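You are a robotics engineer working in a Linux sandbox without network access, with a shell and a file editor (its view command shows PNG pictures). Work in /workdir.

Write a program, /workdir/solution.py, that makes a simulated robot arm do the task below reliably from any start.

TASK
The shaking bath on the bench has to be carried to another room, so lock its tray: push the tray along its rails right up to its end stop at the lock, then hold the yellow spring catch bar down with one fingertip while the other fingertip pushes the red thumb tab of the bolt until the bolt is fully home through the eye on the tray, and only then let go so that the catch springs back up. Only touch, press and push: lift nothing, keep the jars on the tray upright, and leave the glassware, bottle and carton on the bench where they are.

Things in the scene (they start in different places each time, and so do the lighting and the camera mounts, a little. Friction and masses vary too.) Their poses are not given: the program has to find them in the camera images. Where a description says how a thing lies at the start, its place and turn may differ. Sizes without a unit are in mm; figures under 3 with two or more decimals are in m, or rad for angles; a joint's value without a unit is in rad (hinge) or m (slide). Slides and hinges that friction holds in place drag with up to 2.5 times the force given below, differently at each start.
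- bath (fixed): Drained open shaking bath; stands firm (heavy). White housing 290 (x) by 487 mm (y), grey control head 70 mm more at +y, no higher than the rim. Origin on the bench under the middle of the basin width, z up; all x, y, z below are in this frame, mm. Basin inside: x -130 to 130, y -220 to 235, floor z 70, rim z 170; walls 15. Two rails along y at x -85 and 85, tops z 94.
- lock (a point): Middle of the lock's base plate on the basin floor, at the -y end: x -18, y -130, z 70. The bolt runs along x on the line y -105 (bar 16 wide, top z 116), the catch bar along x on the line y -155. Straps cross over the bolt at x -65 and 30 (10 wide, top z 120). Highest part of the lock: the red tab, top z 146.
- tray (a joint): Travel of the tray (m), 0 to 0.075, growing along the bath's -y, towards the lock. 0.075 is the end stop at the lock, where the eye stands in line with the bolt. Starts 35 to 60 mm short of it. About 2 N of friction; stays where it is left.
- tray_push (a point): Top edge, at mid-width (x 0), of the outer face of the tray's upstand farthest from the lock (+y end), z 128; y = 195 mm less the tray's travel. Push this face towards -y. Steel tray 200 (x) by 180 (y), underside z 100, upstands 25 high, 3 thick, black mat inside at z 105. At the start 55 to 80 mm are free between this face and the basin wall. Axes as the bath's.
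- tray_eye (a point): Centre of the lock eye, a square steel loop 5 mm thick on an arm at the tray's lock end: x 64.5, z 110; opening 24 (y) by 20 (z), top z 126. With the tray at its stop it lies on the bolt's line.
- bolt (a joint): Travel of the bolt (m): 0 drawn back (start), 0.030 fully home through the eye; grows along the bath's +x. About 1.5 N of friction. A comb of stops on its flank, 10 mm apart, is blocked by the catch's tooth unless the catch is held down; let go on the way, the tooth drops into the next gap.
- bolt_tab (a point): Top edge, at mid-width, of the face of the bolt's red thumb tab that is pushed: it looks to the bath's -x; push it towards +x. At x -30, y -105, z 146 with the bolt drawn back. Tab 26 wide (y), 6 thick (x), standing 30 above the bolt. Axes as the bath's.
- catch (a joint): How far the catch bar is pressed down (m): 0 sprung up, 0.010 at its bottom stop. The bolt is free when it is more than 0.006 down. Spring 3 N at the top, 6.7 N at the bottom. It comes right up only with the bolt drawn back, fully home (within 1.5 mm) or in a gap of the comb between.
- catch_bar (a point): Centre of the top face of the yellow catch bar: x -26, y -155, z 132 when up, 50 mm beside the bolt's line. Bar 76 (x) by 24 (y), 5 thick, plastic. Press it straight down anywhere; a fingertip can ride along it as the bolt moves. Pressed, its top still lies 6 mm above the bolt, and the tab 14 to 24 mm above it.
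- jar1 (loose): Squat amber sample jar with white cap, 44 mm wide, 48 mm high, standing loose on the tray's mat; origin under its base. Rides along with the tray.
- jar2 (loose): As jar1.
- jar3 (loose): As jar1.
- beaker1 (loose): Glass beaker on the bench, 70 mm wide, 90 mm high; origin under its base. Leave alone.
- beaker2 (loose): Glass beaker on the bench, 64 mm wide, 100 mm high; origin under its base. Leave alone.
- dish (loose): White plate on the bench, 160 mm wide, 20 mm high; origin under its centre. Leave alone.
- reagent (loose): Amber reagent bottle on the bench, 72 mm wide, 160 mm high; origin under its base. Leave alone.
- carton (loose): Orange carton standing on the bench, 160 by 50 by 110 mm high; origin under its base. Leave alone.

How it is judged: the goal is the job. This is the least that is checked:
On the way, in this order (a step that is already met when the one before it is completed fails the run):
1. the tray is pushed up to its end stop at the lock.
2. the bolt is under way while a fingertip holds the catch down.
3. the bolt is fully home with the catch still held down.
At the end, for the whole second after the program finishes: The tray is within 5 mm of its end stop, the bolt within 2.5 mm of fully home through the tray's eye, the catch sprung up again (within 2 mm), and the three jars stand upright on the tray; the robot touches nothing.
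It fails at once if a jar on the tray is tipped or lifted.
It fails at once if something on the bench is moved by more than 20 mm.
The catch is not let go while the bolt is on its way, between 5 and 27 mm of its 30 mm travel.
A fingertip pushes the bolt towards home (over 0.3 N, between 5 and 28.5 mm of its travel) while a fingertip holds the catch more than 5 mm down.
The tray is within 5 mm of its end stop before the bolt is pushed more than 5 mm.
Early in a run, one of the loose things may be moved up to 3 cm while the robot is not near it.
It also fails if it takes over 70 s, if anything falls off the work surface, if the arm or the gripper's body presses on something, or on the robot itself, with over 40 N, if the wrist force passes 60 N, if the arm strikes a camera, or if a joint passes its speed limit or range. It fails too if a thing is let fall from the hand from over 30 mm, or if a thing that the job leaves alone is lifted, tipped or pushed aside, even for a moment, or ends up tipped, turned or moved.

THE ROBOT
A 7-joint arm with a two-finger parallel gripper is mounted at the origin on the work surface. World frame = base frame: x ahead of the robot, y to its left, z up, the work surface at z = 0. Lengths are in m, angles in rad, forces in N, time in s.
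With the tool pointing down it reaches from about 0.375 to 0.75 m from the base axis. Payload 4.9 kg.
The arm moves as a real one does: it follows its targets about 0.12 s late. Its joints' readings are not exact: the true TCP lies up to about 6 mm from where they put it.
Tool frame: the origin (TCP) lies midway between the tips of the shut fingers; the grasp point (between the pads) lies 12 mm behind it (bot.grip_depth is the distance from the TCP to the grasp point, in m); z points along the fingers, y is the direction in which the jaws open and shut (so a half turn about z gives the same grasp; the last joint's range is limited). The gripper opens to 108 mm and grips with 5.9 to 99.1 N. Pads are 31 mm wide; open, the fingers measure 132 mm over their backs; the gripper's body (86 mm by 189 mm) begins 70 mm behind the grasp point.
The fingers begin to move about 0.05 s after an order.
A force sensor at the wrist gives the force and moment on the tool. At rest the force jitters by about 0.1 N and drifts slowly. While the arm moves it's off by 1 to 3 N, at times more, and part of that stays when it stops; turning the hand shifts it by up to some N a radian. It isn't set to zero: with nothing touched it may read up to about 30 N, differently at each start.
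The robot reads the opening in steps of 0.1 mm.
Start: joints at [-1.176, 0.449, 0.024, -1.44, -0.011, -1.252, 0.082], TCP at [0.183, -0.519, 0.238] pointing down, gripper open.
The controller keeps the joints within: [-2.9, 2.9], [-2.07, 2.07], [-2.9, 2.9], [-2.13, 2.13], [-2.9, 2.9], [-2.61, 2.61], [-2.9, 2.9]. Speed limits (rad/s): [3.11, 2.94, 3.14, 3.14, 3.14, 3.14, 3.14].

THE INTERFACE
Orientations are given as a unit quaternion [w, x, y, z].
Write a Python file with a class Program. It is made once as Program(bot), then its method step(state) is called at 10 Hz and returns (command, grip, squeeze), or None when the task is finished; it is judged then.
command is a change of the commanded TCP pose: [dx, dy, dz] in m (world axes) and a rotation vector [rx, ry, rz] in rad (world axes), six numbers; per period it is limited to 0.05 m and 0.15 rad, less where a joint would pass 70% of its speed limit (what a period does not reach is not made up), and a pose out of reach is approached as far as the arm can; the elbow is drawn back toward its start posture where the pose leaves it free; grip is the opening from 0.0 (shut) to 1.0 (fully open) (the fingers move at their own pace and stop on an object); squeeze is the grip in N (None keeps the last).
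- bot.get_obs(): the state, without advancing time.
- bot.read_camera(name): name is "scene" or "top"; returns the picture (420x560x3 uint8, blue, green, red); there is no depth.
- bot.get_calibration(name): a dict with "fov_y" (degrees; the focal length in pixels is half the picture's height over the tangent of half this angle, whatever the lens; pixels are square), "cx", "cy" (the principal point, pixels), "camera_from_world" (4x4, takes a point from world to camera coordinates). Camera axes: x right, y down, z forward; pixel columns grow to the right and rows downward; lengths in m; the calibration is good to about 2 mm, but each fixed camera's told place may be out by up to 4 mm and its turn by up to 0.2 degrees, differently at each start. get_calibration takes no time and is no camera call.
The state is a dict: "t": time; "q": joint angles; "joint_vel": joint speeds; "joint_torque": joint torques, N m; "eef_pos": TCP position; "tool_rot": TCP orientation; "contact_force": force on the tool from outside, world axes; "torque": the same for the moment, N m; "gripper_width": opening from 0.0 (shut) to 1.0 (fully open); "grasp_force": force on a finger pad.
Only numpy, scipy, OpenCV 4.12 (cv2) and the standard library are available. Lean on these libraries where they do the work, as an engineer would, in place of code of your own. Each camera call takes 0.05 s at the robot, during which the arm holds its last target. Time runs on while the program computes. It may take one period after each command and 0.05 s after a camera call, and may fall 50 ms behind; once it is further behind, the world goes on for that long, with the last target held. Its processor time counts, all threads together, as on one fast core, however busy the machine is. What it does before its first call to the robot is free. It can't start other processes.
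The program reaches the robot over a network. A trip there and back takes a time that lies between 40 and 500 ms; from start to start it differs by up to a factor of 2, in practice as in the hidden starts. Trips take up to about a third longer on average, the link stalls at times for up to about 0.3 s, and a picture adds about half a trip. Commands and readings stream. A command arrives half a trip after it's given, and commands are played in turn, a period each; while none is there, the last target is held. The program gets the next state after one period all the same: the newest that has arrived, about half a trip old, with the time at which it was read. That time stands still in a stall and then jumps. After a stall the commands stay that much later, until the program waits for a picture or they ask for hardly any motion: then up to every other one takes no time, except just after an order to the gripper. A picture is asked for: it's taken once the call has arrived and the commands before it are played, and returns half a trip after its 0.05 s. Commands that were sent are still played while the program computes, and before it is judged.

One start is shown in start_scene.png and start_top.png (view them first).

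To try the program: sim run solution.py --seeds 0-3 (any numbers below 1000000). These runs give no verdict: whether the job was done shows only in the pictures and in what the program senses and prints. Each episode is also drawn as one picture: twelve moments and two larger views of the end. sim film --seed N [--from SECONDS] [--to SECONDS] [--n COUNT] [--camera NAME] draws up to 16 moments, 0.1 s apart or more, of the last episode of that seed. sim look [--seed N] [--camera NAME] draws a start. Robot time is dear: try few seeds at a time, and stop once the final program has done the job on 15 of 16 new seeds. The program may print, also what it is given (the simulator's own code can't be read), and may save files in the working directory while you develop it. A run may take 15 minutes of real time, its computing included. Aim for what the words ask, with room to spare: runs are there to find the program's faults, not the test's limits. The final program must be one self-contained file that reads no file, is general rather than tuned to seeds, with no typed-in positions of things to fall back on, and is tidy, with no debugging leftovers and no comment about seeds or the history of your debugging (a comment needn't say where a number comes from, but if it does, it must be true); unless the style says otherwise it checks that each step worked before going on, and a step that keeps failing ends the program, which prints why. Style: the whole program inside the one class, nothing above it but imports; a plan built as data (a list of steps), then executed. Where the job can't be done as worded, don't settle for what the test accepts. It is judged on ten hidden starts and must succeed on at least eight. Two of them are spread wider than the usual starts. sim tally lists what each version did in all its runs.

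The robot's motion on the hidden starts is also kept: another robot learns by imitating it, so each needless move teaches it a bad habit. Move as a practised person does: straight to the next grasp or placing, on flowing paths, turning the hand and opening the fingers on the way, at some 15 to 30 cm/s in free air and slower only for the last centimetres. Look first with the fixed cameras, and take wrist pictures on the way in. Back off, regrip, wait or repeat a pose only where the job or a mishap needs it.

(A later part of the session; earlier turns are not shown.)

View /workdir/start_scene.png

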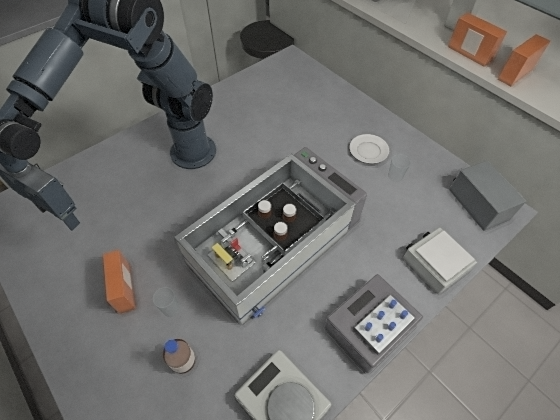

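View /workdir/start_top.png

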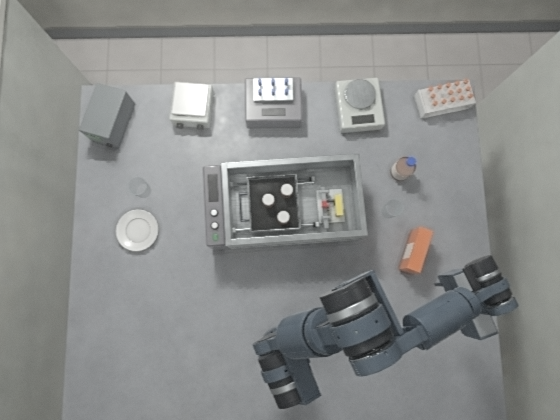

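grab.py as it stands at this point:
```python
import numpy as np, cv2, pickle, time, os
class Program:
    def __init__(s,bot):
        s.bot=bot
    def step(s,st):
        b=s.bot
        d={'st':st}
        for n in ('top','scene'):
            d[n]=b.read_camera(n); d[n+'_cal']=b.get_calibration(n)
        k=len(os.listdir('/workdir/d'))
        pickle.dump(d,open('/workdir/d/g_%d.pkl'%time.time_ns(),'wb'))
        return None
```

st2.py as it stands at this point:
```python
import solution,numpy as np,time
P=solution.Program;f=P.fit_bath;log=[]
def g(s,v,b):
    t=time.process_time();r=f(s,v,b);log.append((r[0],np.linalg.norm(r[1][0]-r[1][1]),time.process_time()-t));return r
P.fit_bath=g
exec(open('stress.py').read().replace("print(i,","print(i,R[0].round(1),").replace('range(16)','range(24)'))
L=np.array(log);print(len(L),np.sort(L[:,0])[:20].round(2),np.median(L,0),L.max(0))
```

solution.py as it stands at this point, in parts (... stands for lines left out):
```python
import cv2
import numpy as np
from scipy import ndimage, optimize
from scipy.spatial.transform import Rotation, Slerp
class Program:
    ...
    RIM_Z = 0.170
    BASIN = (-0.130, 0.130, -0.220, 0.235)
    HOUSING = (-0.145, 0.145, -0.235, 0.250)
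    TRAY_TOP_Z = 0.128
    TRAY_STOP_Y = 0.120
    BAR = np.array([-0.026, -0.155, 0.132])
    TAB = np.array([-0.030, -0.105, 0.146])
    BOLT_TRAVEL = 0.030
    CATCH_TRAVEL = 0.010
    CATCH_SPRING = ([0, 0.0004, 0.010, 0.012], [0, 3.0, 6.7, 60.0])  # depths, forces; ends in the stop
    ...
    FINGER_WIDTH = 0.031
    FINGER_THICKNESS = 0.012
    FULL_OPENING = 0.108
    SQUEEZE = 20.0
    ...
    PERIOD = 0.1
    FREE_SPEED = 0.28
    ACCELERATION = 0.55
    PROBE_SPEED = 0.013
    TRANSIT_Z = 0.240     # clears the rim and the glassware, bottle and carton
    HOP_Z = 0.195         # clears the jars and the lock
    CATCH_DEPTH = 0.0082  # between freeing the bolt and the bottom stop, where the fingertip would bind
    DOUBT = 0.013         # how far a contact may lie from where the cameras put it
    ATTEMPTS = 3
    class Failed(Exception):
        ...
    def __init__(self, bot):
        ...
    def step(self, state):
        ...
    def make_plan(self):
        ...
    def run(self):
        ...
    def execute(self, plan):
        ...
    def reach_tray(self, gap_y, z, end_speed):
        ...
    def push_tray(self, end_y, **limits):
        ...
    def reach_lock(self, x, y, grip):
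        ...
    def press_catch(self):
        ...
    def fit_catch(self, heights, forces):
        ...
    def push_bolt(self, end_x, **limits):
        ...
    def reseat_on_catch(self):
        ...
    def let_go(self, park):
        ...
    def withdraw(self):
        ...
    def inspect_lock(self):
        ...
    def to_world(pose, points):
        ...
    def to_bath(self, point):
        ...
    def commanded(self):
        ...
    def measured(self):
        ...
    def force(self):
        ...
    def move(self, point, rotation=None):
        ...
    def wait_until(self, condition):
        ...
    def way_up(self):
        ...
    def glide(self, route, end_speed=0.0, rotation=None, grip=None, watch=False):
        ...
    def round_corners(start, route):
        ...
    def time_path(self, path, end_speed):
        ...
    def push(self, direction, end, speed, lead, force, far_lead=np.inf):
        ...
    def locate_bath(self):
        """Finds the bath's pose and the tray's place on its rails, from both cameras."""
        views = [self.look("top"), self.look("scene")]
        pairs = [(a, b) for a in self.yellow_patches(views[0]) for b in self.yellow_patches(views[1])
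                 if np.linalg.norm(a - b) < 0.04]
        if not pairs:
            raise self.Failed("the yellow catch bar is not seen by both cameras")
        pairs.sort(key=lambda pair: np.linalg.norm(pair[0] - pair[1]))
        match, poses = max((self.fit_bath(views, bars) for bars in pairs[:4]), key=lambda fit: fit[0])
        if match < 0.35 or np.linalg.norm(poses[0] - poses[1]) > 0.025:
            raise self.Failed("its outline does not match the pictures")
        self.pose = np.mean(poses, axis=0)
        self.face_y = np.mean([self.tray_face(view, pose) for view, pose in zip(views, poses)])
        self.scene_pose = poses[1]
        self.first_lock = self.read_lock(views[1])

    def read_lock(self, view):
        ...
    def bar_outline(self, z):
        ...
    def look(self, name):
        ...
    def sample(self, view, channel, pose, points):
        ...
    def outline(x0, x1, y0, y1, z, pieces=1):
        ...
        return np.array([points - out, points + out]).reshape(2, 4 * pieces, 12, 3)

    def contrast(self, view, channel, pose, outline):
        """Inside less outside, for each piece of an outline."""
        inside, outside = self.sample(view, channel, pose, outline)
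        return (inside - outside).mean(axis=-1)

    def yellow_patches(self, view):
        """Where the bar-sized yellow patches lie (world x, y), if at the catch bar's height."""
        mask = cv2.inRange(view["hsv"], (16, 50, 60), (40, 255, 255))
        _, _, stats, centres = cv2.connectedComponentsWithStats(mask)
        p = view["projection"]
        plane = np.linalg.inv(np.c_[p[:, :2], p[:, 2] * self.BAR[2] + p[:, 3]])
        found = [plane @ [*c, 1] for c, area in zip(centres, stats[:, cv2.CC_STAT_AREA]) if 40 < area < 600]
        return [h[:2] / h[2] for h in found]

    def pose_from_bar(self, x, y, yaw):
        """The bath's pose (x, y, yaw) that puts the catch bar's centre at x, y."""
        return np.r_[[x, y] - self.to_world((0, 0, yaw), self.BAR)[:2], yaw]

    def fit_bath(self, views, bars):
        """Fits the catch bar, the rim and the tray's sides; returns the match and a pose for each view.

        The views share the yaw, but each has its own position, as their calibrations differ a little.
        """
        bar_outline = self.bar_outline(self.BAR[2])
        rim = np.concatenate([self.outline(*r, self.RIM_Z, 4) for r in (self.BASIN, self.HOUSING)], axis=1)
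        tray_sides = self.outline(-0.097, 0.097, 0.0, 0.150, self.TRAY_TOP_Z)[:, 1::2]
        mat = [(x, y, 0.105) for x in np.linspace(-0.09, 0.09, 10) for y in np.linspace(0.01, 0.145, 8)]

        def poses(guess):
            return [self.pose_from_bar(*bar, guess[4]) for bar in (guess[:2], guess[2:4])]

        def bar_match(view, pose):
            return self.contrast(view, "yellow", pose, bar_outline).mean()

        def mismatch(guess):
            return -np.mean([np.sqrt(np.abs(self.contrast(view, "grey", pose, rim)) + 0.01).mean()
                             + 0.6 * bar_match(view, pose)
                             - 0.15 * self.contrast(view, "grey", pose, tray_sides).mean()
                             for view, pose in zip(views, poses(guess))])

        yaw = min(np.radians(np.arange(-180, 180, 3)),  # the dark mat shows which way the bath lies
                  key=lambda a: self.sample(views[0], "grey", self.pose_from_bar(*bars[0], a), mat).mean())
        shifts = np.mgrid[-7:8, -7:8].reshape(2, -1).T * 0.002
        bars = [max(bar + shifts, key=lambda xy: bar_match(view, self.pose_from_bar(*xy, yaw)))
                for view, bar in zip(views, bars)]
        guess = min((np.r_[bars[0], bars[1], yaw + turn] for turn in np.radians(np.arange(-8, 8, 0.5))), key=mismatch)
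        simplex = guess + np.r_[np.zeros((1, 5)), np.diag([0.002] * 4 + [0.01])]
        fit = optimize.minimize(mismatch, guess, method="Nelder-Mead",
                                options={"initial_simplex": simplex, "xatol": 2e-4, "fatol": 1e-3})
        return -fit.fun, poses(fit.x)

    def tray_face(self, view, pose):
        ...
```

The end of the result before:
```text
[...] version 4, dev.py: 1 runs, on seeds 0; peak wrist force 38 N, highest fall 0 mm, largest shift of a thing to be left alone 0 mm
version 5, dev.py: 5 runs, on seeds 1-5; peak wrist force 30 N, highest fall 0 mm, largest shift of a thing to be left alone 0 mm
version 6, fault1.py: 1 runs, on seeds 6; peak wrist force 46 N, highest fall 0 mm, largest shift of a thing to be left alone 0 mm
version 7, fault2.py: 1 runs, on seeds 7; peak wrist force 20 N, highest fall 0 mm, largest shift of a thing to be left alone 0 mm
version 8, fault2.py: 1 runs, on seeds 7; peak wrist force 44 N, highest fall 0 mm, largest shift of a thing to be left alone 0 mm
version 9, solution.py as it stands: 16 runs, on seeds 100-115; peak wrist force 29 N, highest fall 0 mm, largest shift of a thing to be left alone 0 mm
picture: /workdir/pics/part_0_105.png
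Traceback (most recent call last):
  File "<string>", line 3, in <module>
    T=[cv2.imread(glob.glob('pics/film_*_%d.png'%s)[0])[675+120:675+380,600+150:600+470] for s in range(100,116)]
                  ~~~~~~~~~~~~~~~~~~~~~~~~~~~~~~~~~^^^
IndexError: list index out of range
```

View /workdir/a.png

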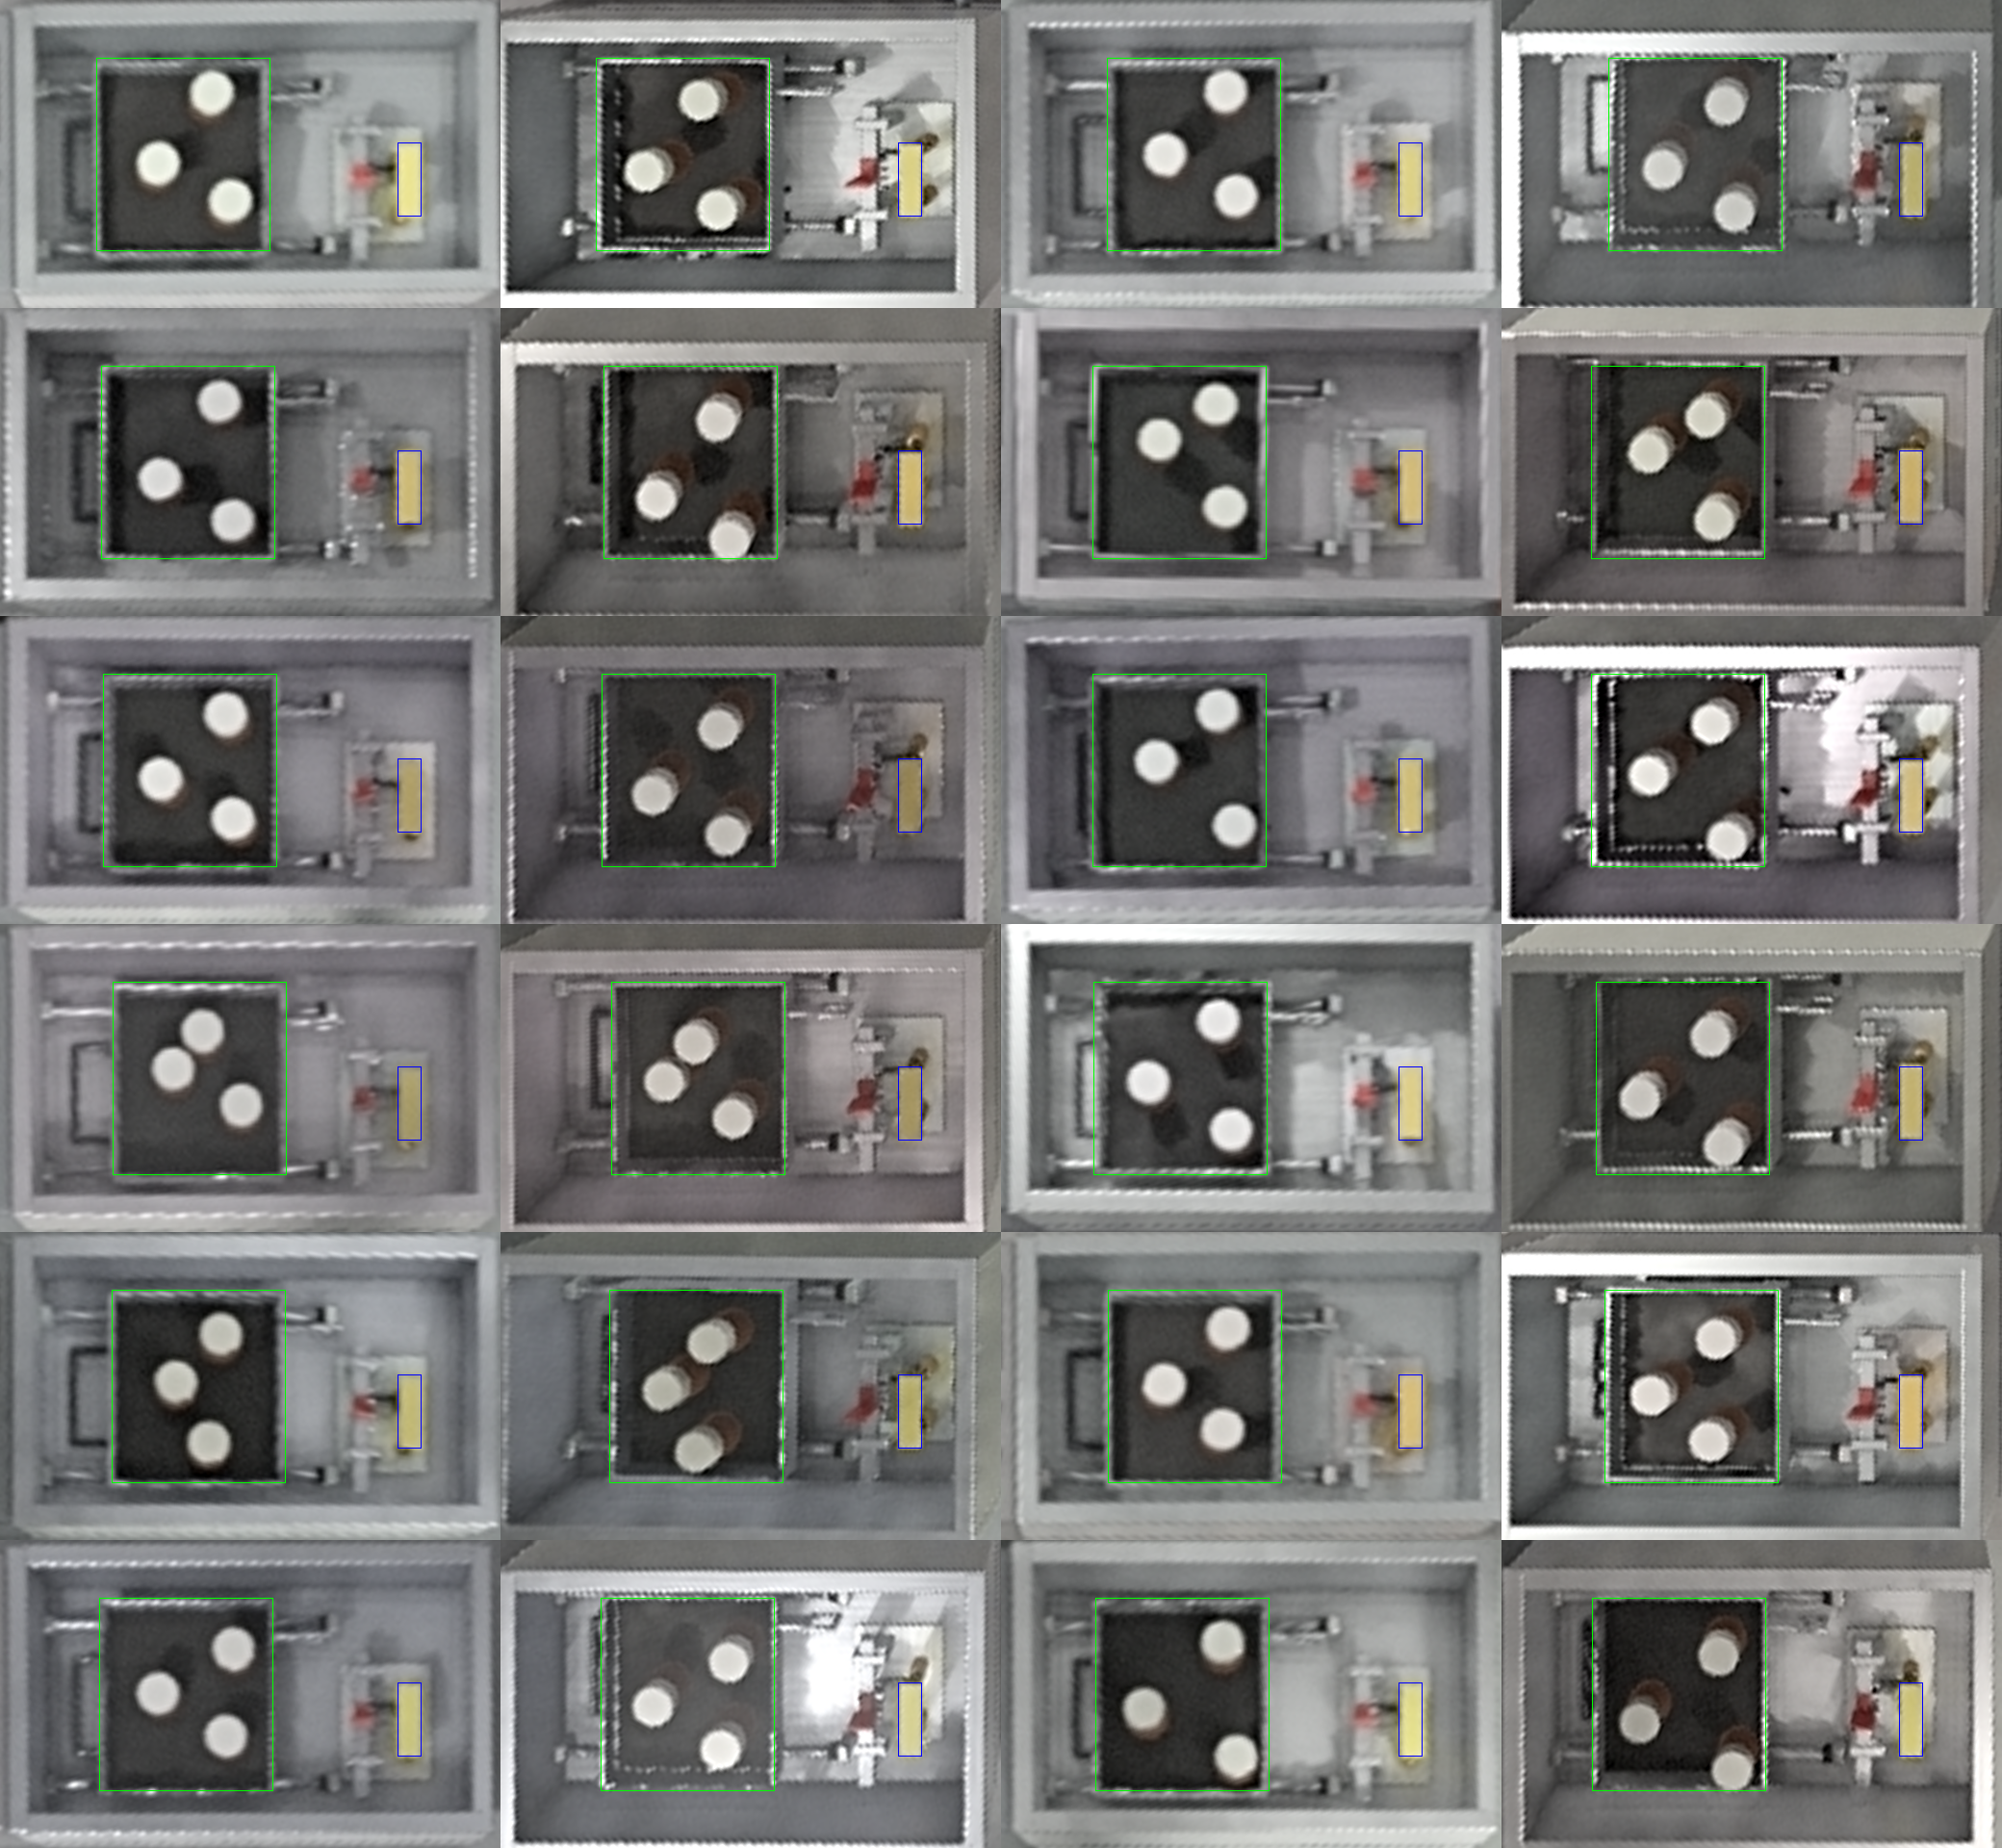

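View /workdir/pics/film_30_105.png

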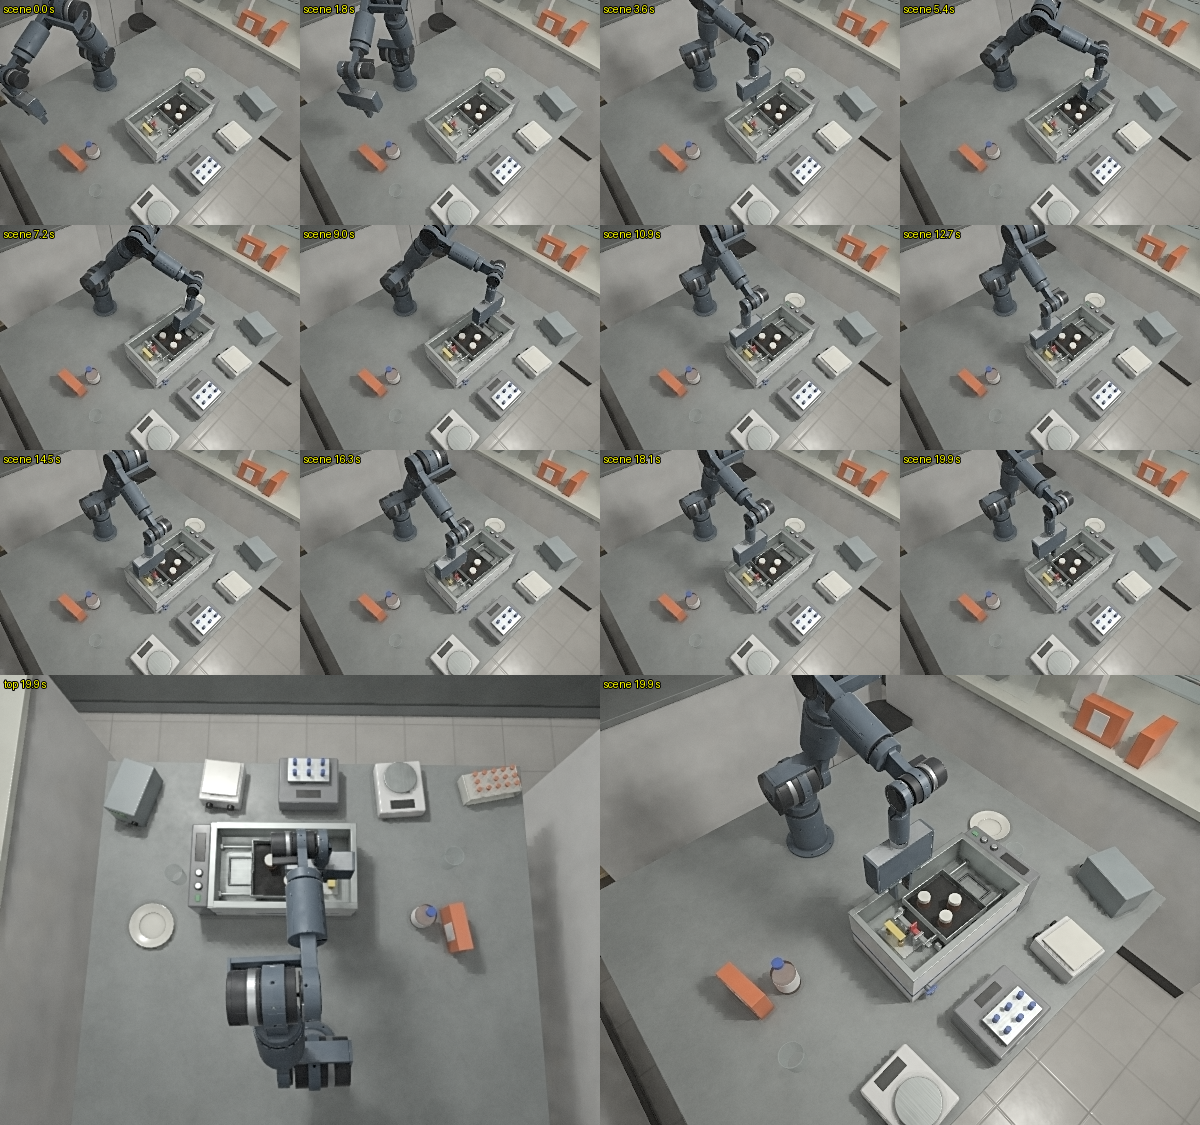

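```bash
cd /workdir; sim run grab.py --seeds 110 >/dev/null; mv d/g_* d/s12.pkl; python3 - <<'E'
import pickle,cv2,numpy as np
d=pickle.load(open('d/s12.pkl','rb'));T=[]
for n in('top','scene'):
    hsv=cv2.cvtColor(d[n],cv2.COLOR_BGR2HSV);m=cv2.inRange(hsv,(16,50,60),(40,255,255))
    k,l,s,c=cv2.connectedComponentsWithStats(m);print(n,[(s[j,4],c[j].round(),np.median(hsv[l==j],0)) for j in range(1,k) if s[j,4]>25])
    T.append(np.vstack([d[n],cv2.cvtColor(m,8)]))
cv2.imwrite('a.png',cv2.resize(np.hstack(T),None,fx=1.7,fy=1.7))
E
```

View /workdir/a.png

```text
top [(np.int32(167), array([332., 222.]), array([ 24.,  74., 207.]))]
scene [(np.int32(390), array([229., 239.]), array([ 24.,  78., 165.])), (np.int32(27), array([529., 325.]), array([16., 71., 75.])), (np.int32(41), array([475., 397.]), array([16., 73., 71.]))]
```

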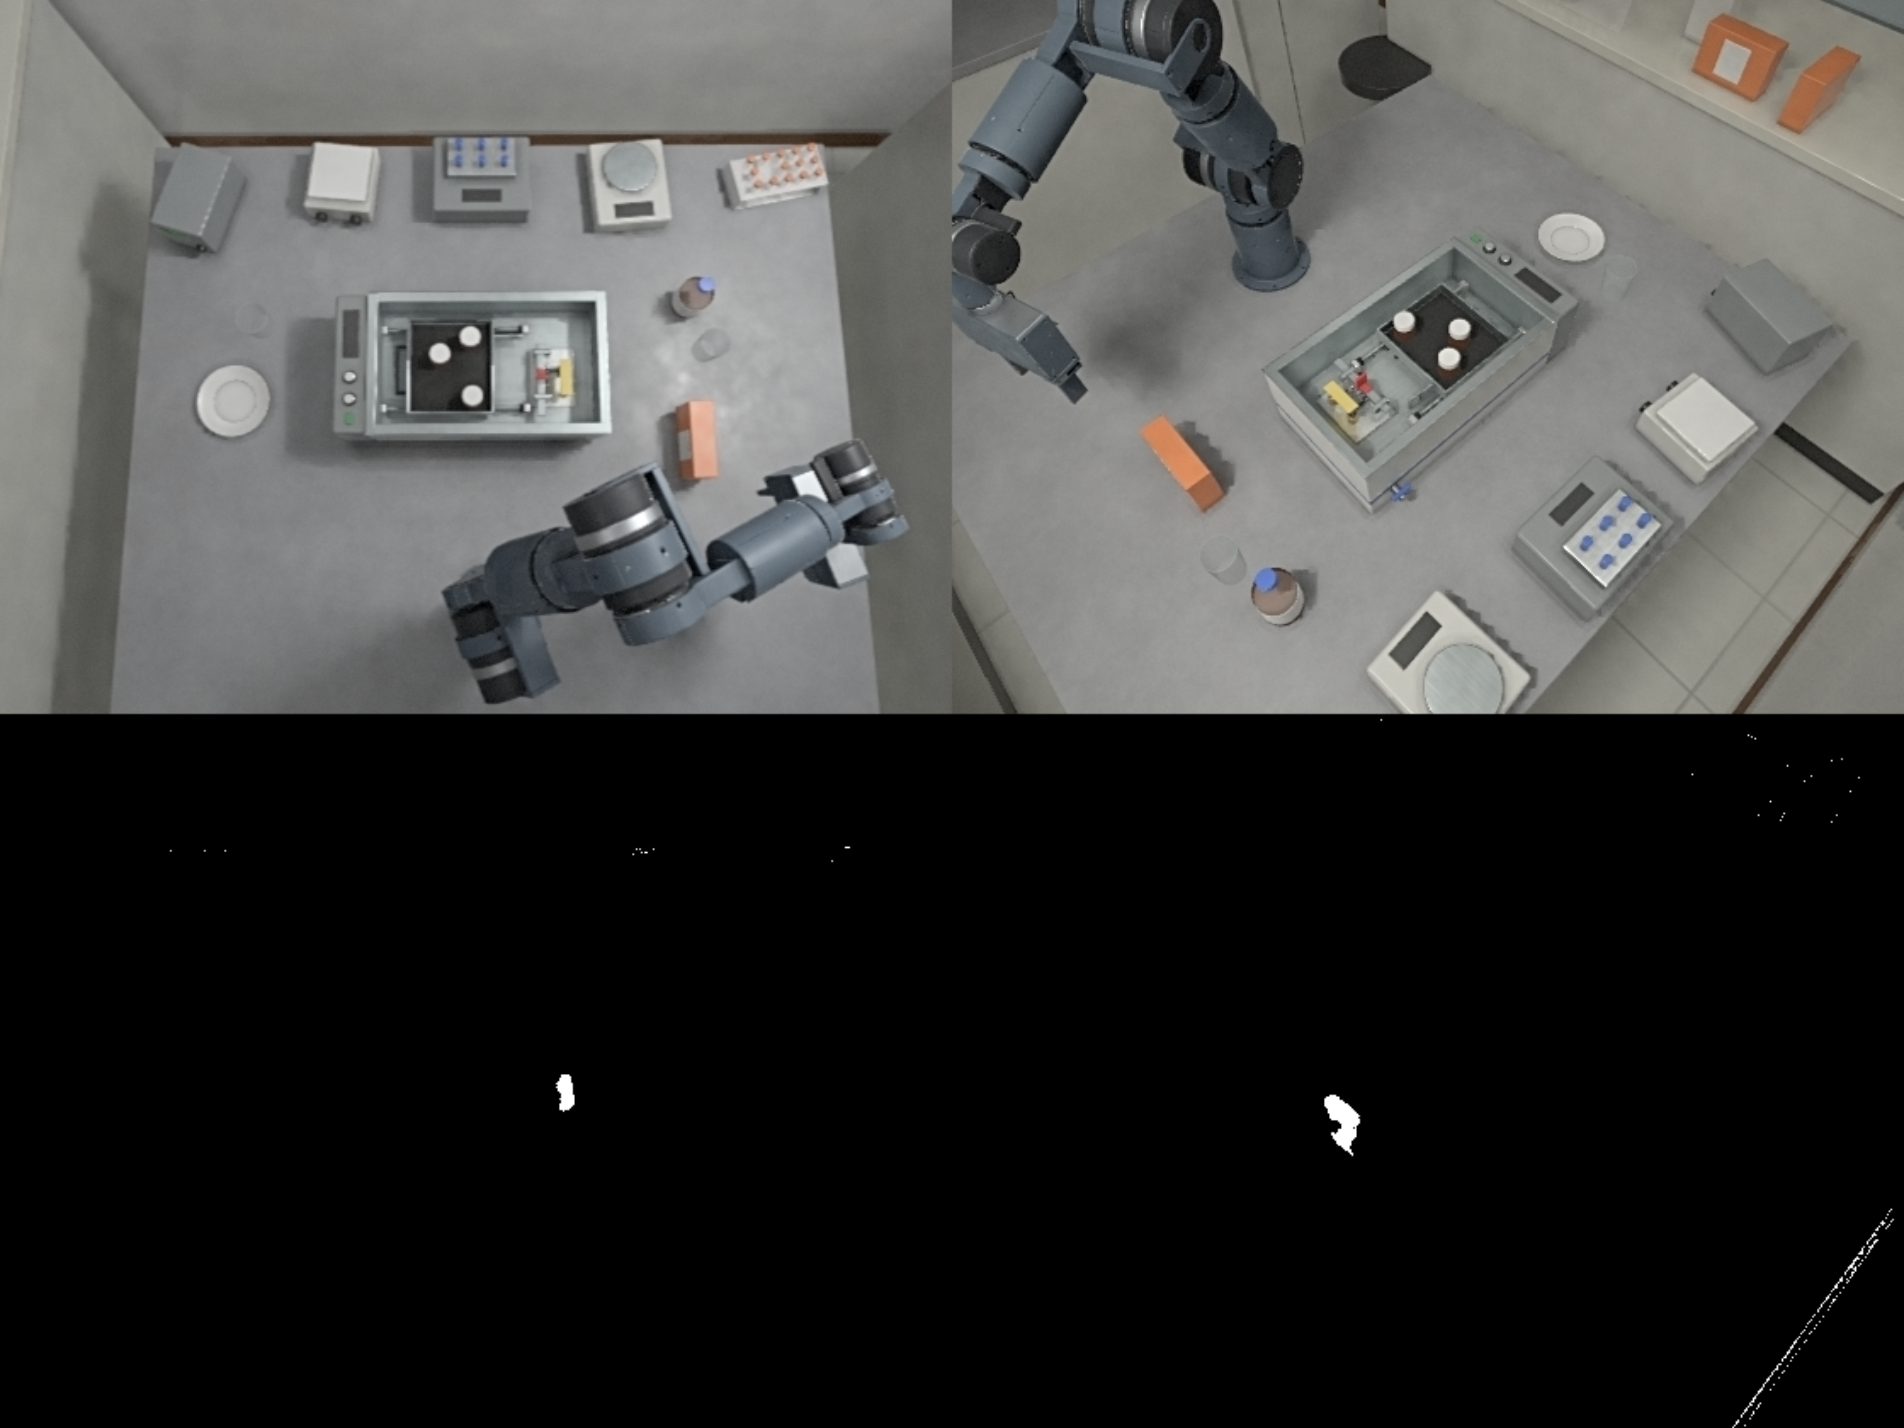

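```bash
cd /workdir; python3 - <<'E'
s=open('solution.py').read()
def rep(a,b):
    global s
    assert s.count(a)==1,a
    s=s.replace(a,b)
def between(a,b,new):
    global s
    i=s.index(a);j=s.index(b,i);s=s[:i]+new+s[j:]
between("        pairs = [(a, b)","        if match < 0.35",'''        patches = [patch for view in views for patch in self.yellow_patches(view)]
        if not patches:
            raise self.Failed("the yellow catch bar is not seen")
        match, poses = max((self.fit_bath(views, patch) for patch in patches), key=lambda fit: fit[0])
''')
between("    def yellow_patches","    def pose_from_bar",'''    def yellow_patches(self, view):
        """Where the two yellowest patches lie (world x, y), if at the catch bar's height."""
        mask = cv2.inRange(view["hsv"], (16, 50, 60), (40, 255, 255))
        _, labels, stats, _ = cv2.connectedComponentsWithStats(mask)
        weight = view["yellow"] ** 4  # so that the bar outweighs its dimmer reflection in the steel
        found = [k for k, area in enumerate(stats[:, cv2.CC_STAT_AREA]) if 40 < area < 1500]
        found.sort(key=lambda k: -weight[labels == k].mean())
        p = view["projection"]
        plane = np.linalg.inv(np.c_[p[:, :2], p[:, 2] * self.BAR[2] + p[:, 3]])
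        points = [plane @ [*ndimage.center_of_mass(weight, labels, k)[::-1], 1] for k in found[:2]]
        return [h[:2] / h[2] for h in points]

''')
rep("def fit_bath(self, views, bars):","def fit_bath(self, views, patch):")
rep("self.pose_from_bar(*bars[0], a)","self.pose_from_bar(*patch, a)")
rep("np.mgrid[-7:8, -7:8]","np.mgrid[-9:10, -9:10]")
rep('''        bars = [max(bar + shifts, key=lambda xy: bar_match(view, self.pose_from_bar(*xy, yaw)))
                for view, bar in zip(views, bars)]
''','''        bars = [max(patch + shifts, key=lambda xy: bar_match(view, self.pose_from_bar(*xy, yaw))) for view in views]
''')
open('solution.py','w').write(s)
E
python3 - <<'E'
import pickle,glob
for k,f in enumerate(sorted(glob.glob('/workdir/logs/*.pkl'))[1:9]):
    p=pickle.load(open(f,'rb'))['pics'];pickle.dump({'top':p[0][1],'top_cal':p[0][2],'scene':p[1][1],'scene_cal':p[1][2]},open('/workdir/d/s%d.pkl'%(13+k),'wb'))
E
sed -i 's/range(12)/range(13)/' stress.py; python3 st2.py
```

```text
  off [1.37 1.35 1.37] [ 4.8 -2.2  1.1  3. ]
0 [ 634.5 -162.4   18.   170.5] [4.8 2.2 2.  3. ]
1 [ 419.1 -141.5  -19.6  159.5] [2.6 1.9 0.7 1.5]
2 [455.7 -74.4 -16.5 163. ] [3.2 1.9 0.6 2. ]
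3 [ 494.9 -283.9    3.3  175.5] [1.5 0.3 0.3 0.5]
4 [521.2 -61.6 -16.7 164. ] [1.4 0.5 0.3 0.5]
5 [500.7   5.1  -8.7 176.5] [2.1 0.8 0.5 0.5]
6 [ 581.  -192.4   -4.9  154. ] [1.3 0.4 0.3 0.5]
7 [512.8 -80.8 -11.3 173. ] [1.7 0.6 0.4 0.5]
8 [ 533.1 -133.2   11.4  154.5] [2.6 1.2 0.5 1. ]
   [0.84 0.76 0.85] the yellow catch bar is not seen
9 [ 608.3 -243.8   11.   161. ] [1.2 0.5 0.3 1. ]
10 [ 470.4 -101.4  -14.2  167. ] [0.7 0.5 0.2 0.5]
11 [ 488.3 -246.1  -18.7  175. ] [1.8 2.3 0.6 1.5]
12 [ 4.727e+02 -1.520e+02 -1.000e-01  1.730e+02] [1.3 1.8 0.3 1. ]
797 [0.12 0.12 0.13 0.13 0.13 0.13 0.13 0.13 0.13 0.13 0.13 0.13 0.13 0.13
 0.13 0.13 0.13 0.13 0.13 0.13] [0.56005901 0.00634709 0.14094967] [0.71596408 0.04895347 0.23476315]
```

```bash
cd /workdir; (sim run solution.py --seeds 110; sim run solution.py --seeds 200-207; sim run solution.py --seeds 208-215) | grep -v -e drawn -e printed | cut -c1-150 | sed 's/peaks.*: {/{/'; sim tally | tail -1; python3 -c "
import cv2,glob,numpy as np
fs=[f for s in range(200,216) for f in glob.glob('pics/film_*_%d.png'%s)];print(len(fs))
T=[cv2.imread(f)[675+120:675+380,600+150:600+470] for f in fs]
T+=[T[0]*0]*(-len(T)%4)
cv2.imwrite('a.png',cv2.resize(np.vstack([np.hstack(T[k:k+4]) for k in range(0,len(T),4)]),None,fx=1.5,fy=1.5,interpolation=cv2.INTER_CUBIC))"; awk 'length>120' solution.py; python3 -m pyflakes solution.py
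```

View /workdir/a.png

```text
seed 110: ran (17.32 s, 0.28 s of it while the program computed)
  {'wrist_N': 25.29, 'joint_speed': 0.2}
    The tab has moved 29.0 mm; the catch is -0.5 mm from its first height.
    The tray is locked.
1 run
seed 200: ran (17.72 s, 0.17 s of it while the program computed)
  {'wrist_N': 24.98, 'joint_speed': 0.22}
    The tab has moved 29.0 mm; the catch is -3.0 mm from its first height.
    The tray is locked.
seed 201: ran (18.41 s, 0.26 s of it while the program computed)
  {'wrist_N': 28.18, 'joint_speed': 0.18}
    The tab has moved 30.0 mm; the catch is +0.5 mm from its first height.
    The tray is locked.
seed 202: ran (17.1 s, 0.23 s of it while the program computed)
  {'wrist_N': 23.77, 'joint_speed': 0.17}
    The tab has moved 29.5 mm; the catch is +0.0 mm from its first height.
    The tray is locked.
seed 203: ran (16.69 s, 0.18 s of it while the program computed)
  {'wrist_N': 23.05, 'joint_speed': 0.18}
    The tab has moved 29.5 mm; the catch is -0.5 mm from its first height.
    The tray is locked.
seed 204: ran (17.9 s, 0.19 s of it while the program computed)
  {'wrist_N': 26.29, 'joint_speed': 0.25}
    The tab has moved 30.5 mm; the catch is -0.5 mm from its first height.
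    The tray is locked.
seed 205: ran (19.28 s, 0.18 s of it while the program computed)
  {'wrist_N': 26.13, 'joint_speed': 0.18}
    The tab has moved 30.0 mm; the catch is -1.5 mm from its first height.
    The tray is locked.
seed 206: ran (17.29 s, 0.17 s of it while the program computed)
  {'wrist_N': 26.07, 'joint_speed': 0.19}
    The tab has moved 30.5 mm; the catch is +0.0 mm from its first height.
    The tray is locked.
seed 207: ran (18.89 s, 0.23 s of it while the program computed)
  {'wrist_N': 27.46, 'joint_speed': 0.2}
    The tab has moved 29.5 mm; the catch is +0.0 mm from its first height.
    The tray is locked.
8 run
seed 208: ran (18.84 s, 0.19 s of it while the program computed)
  {'wrist_N': 28.12, 'joint_speed': 0.18}
    The tab has moved 29.5 mm; the catch is -1.0 mm from its first height.
    The tray is locked.
seed 209: ran (19.52 s, 0.2 s of it while the program computed)
  {'wrist_N': 29.15, 'joint_speed': 0.19}
    The tab has moved 30.0 mm; the catch is -0.5 mm from its first height.
    The tray is locked.
seed 210: ran (18.88 s, 0.18 s of it while the program computed)
  {'wrist_N': 25.08, 'joint_speed': 0.17}
    The tab has moved 30.0 mm; the catch is +0.5 mm from its first height.
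    The tray is locked.
seed 211: ran (20.02 s, 0.18 s of it while the program computed)
  {'wrist_N': 32.37, 'joint_speed': 0.19}
    The tab has moved 29.0 mm; the catch is +1.5 mm from its first height.
    The tray is locked.
seed 212: ran (17.4 s, 0.22 s of it while the program computed)
  {'wrist_N': 23.55, 'joint_speed': 0.16}
    The tab has moved 30.0 mm; the catch is -1.5 mm from its first height.
    The tray is locked.
seed 213: ran (17.49 s, 0.17 s of it while the program computed)
  {'wrist_N': 27.74, 'joint_speed': 0.23}
    The tab has moved 29.5 mm; the catch is +0.0 mm from its first height.
    The tray is locked.
seed 214: ran (19.24 s, 0.23 s of it while the program computed)
  {'wrist_N': 26.33, 'joint_speed': 0.17}
    The tab has moved 29.0 mm; the catch is -2.0 mm from its first height.
    The tray is locked.
seed 215: ran (18.52 s, 0.19 s of it while the program computed)
  {'wrist_N': 26.98, 'joint_speed': 0.16}
    The tab has moved 30.0 mm; the catch is +0.0 mm from its first height.
    The tray is locked.
8 run
version 10, solution.py as it stands: 17 runs, on seeds 110,200-215; peak wrist force 32 N, highest fall 0 mm, largest shift of a thing to be left alone 0 mm
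16
```

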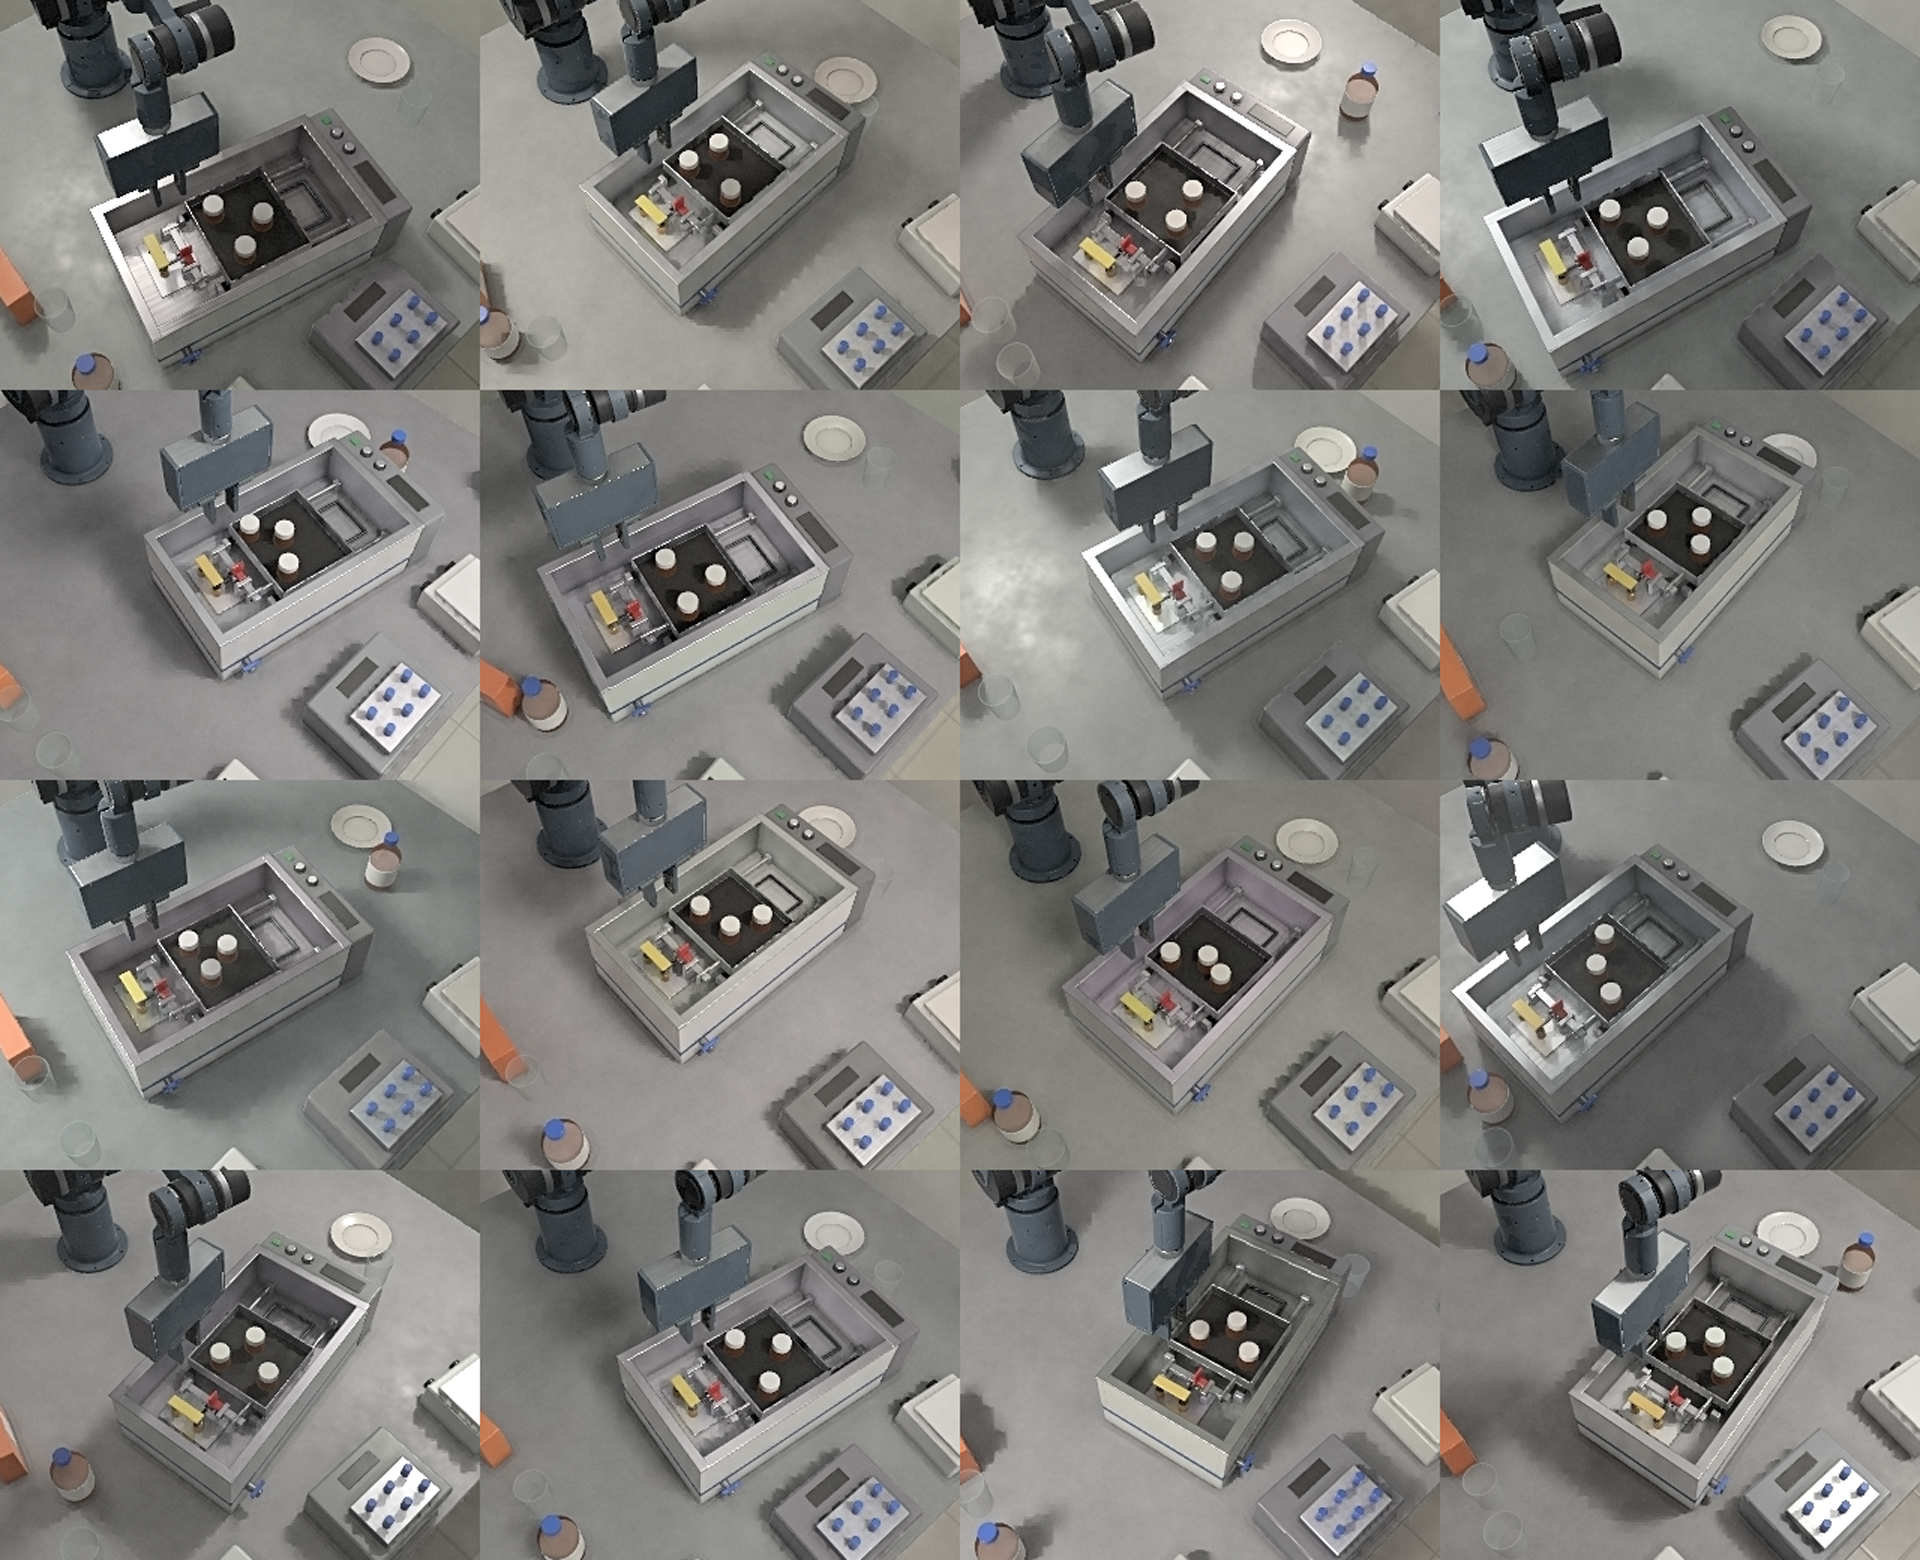

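```bash
cd /workdir; sim film --seed 200 --from 0 --to 17.7 --n 2 --camera scene; sim film --seed 200 --from 14.8 --to 17.7 --n 4 --camera scene; python3 -c "
import cv2,glob
for f in sorted(glob.glob('pics/part_*_200.png')):print(f,cv2.imread(f).shape)"
```

```text
picture: /workdir/pics/part_1_200.png
picture: /workdir/pics/part_2_200.png
pics/part_1_200.png (450, 1200, 3)
pics/part_2_200.png (900, 1200, 3)
```

```bash
cd /workdir; python3 -c "
import cv2,numpy as np
a=cv2.imread('pics/part_1_200.png')
T=[a[240:340,x+220:x+320] for x in(0,600)]
cv2.imwrite('b.png',cv2.resize(np.hstack(T),None,fx=8,fy=8,interpolation=cv2.INTER_NEAREST))
for t in T:
  b,g,r=cv2.split(t.astype(float));y=np.minimum(r,g)-b;m=y>.6*y.max();print(np.argwhere(m).mean(0),m.sum())"
```

View /workdir/b.png

```text
[47.42331288 33.87116564] 163
[47.26708075 33.85093168] 161
```

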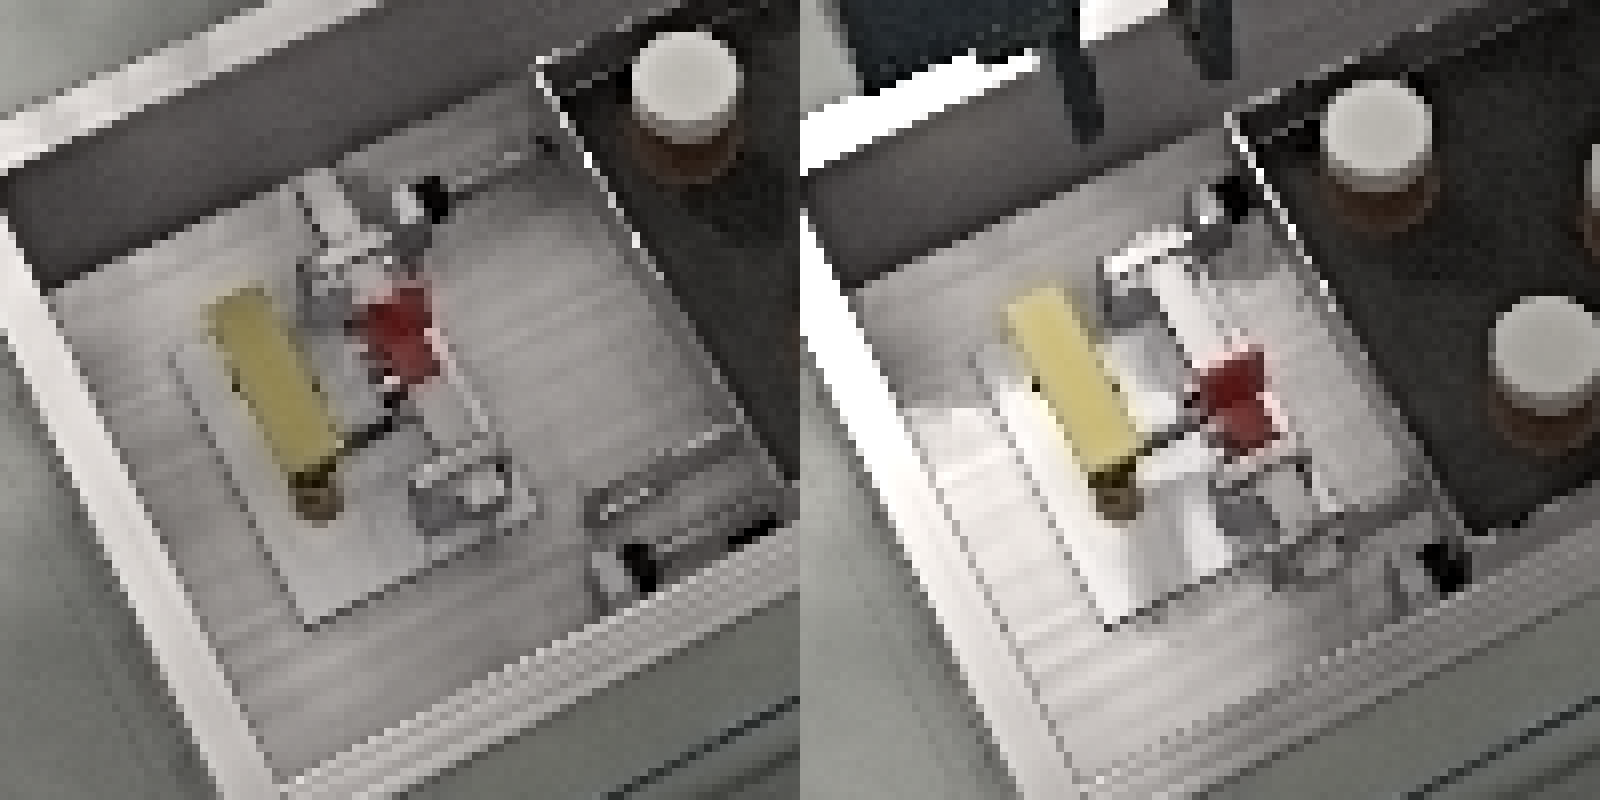

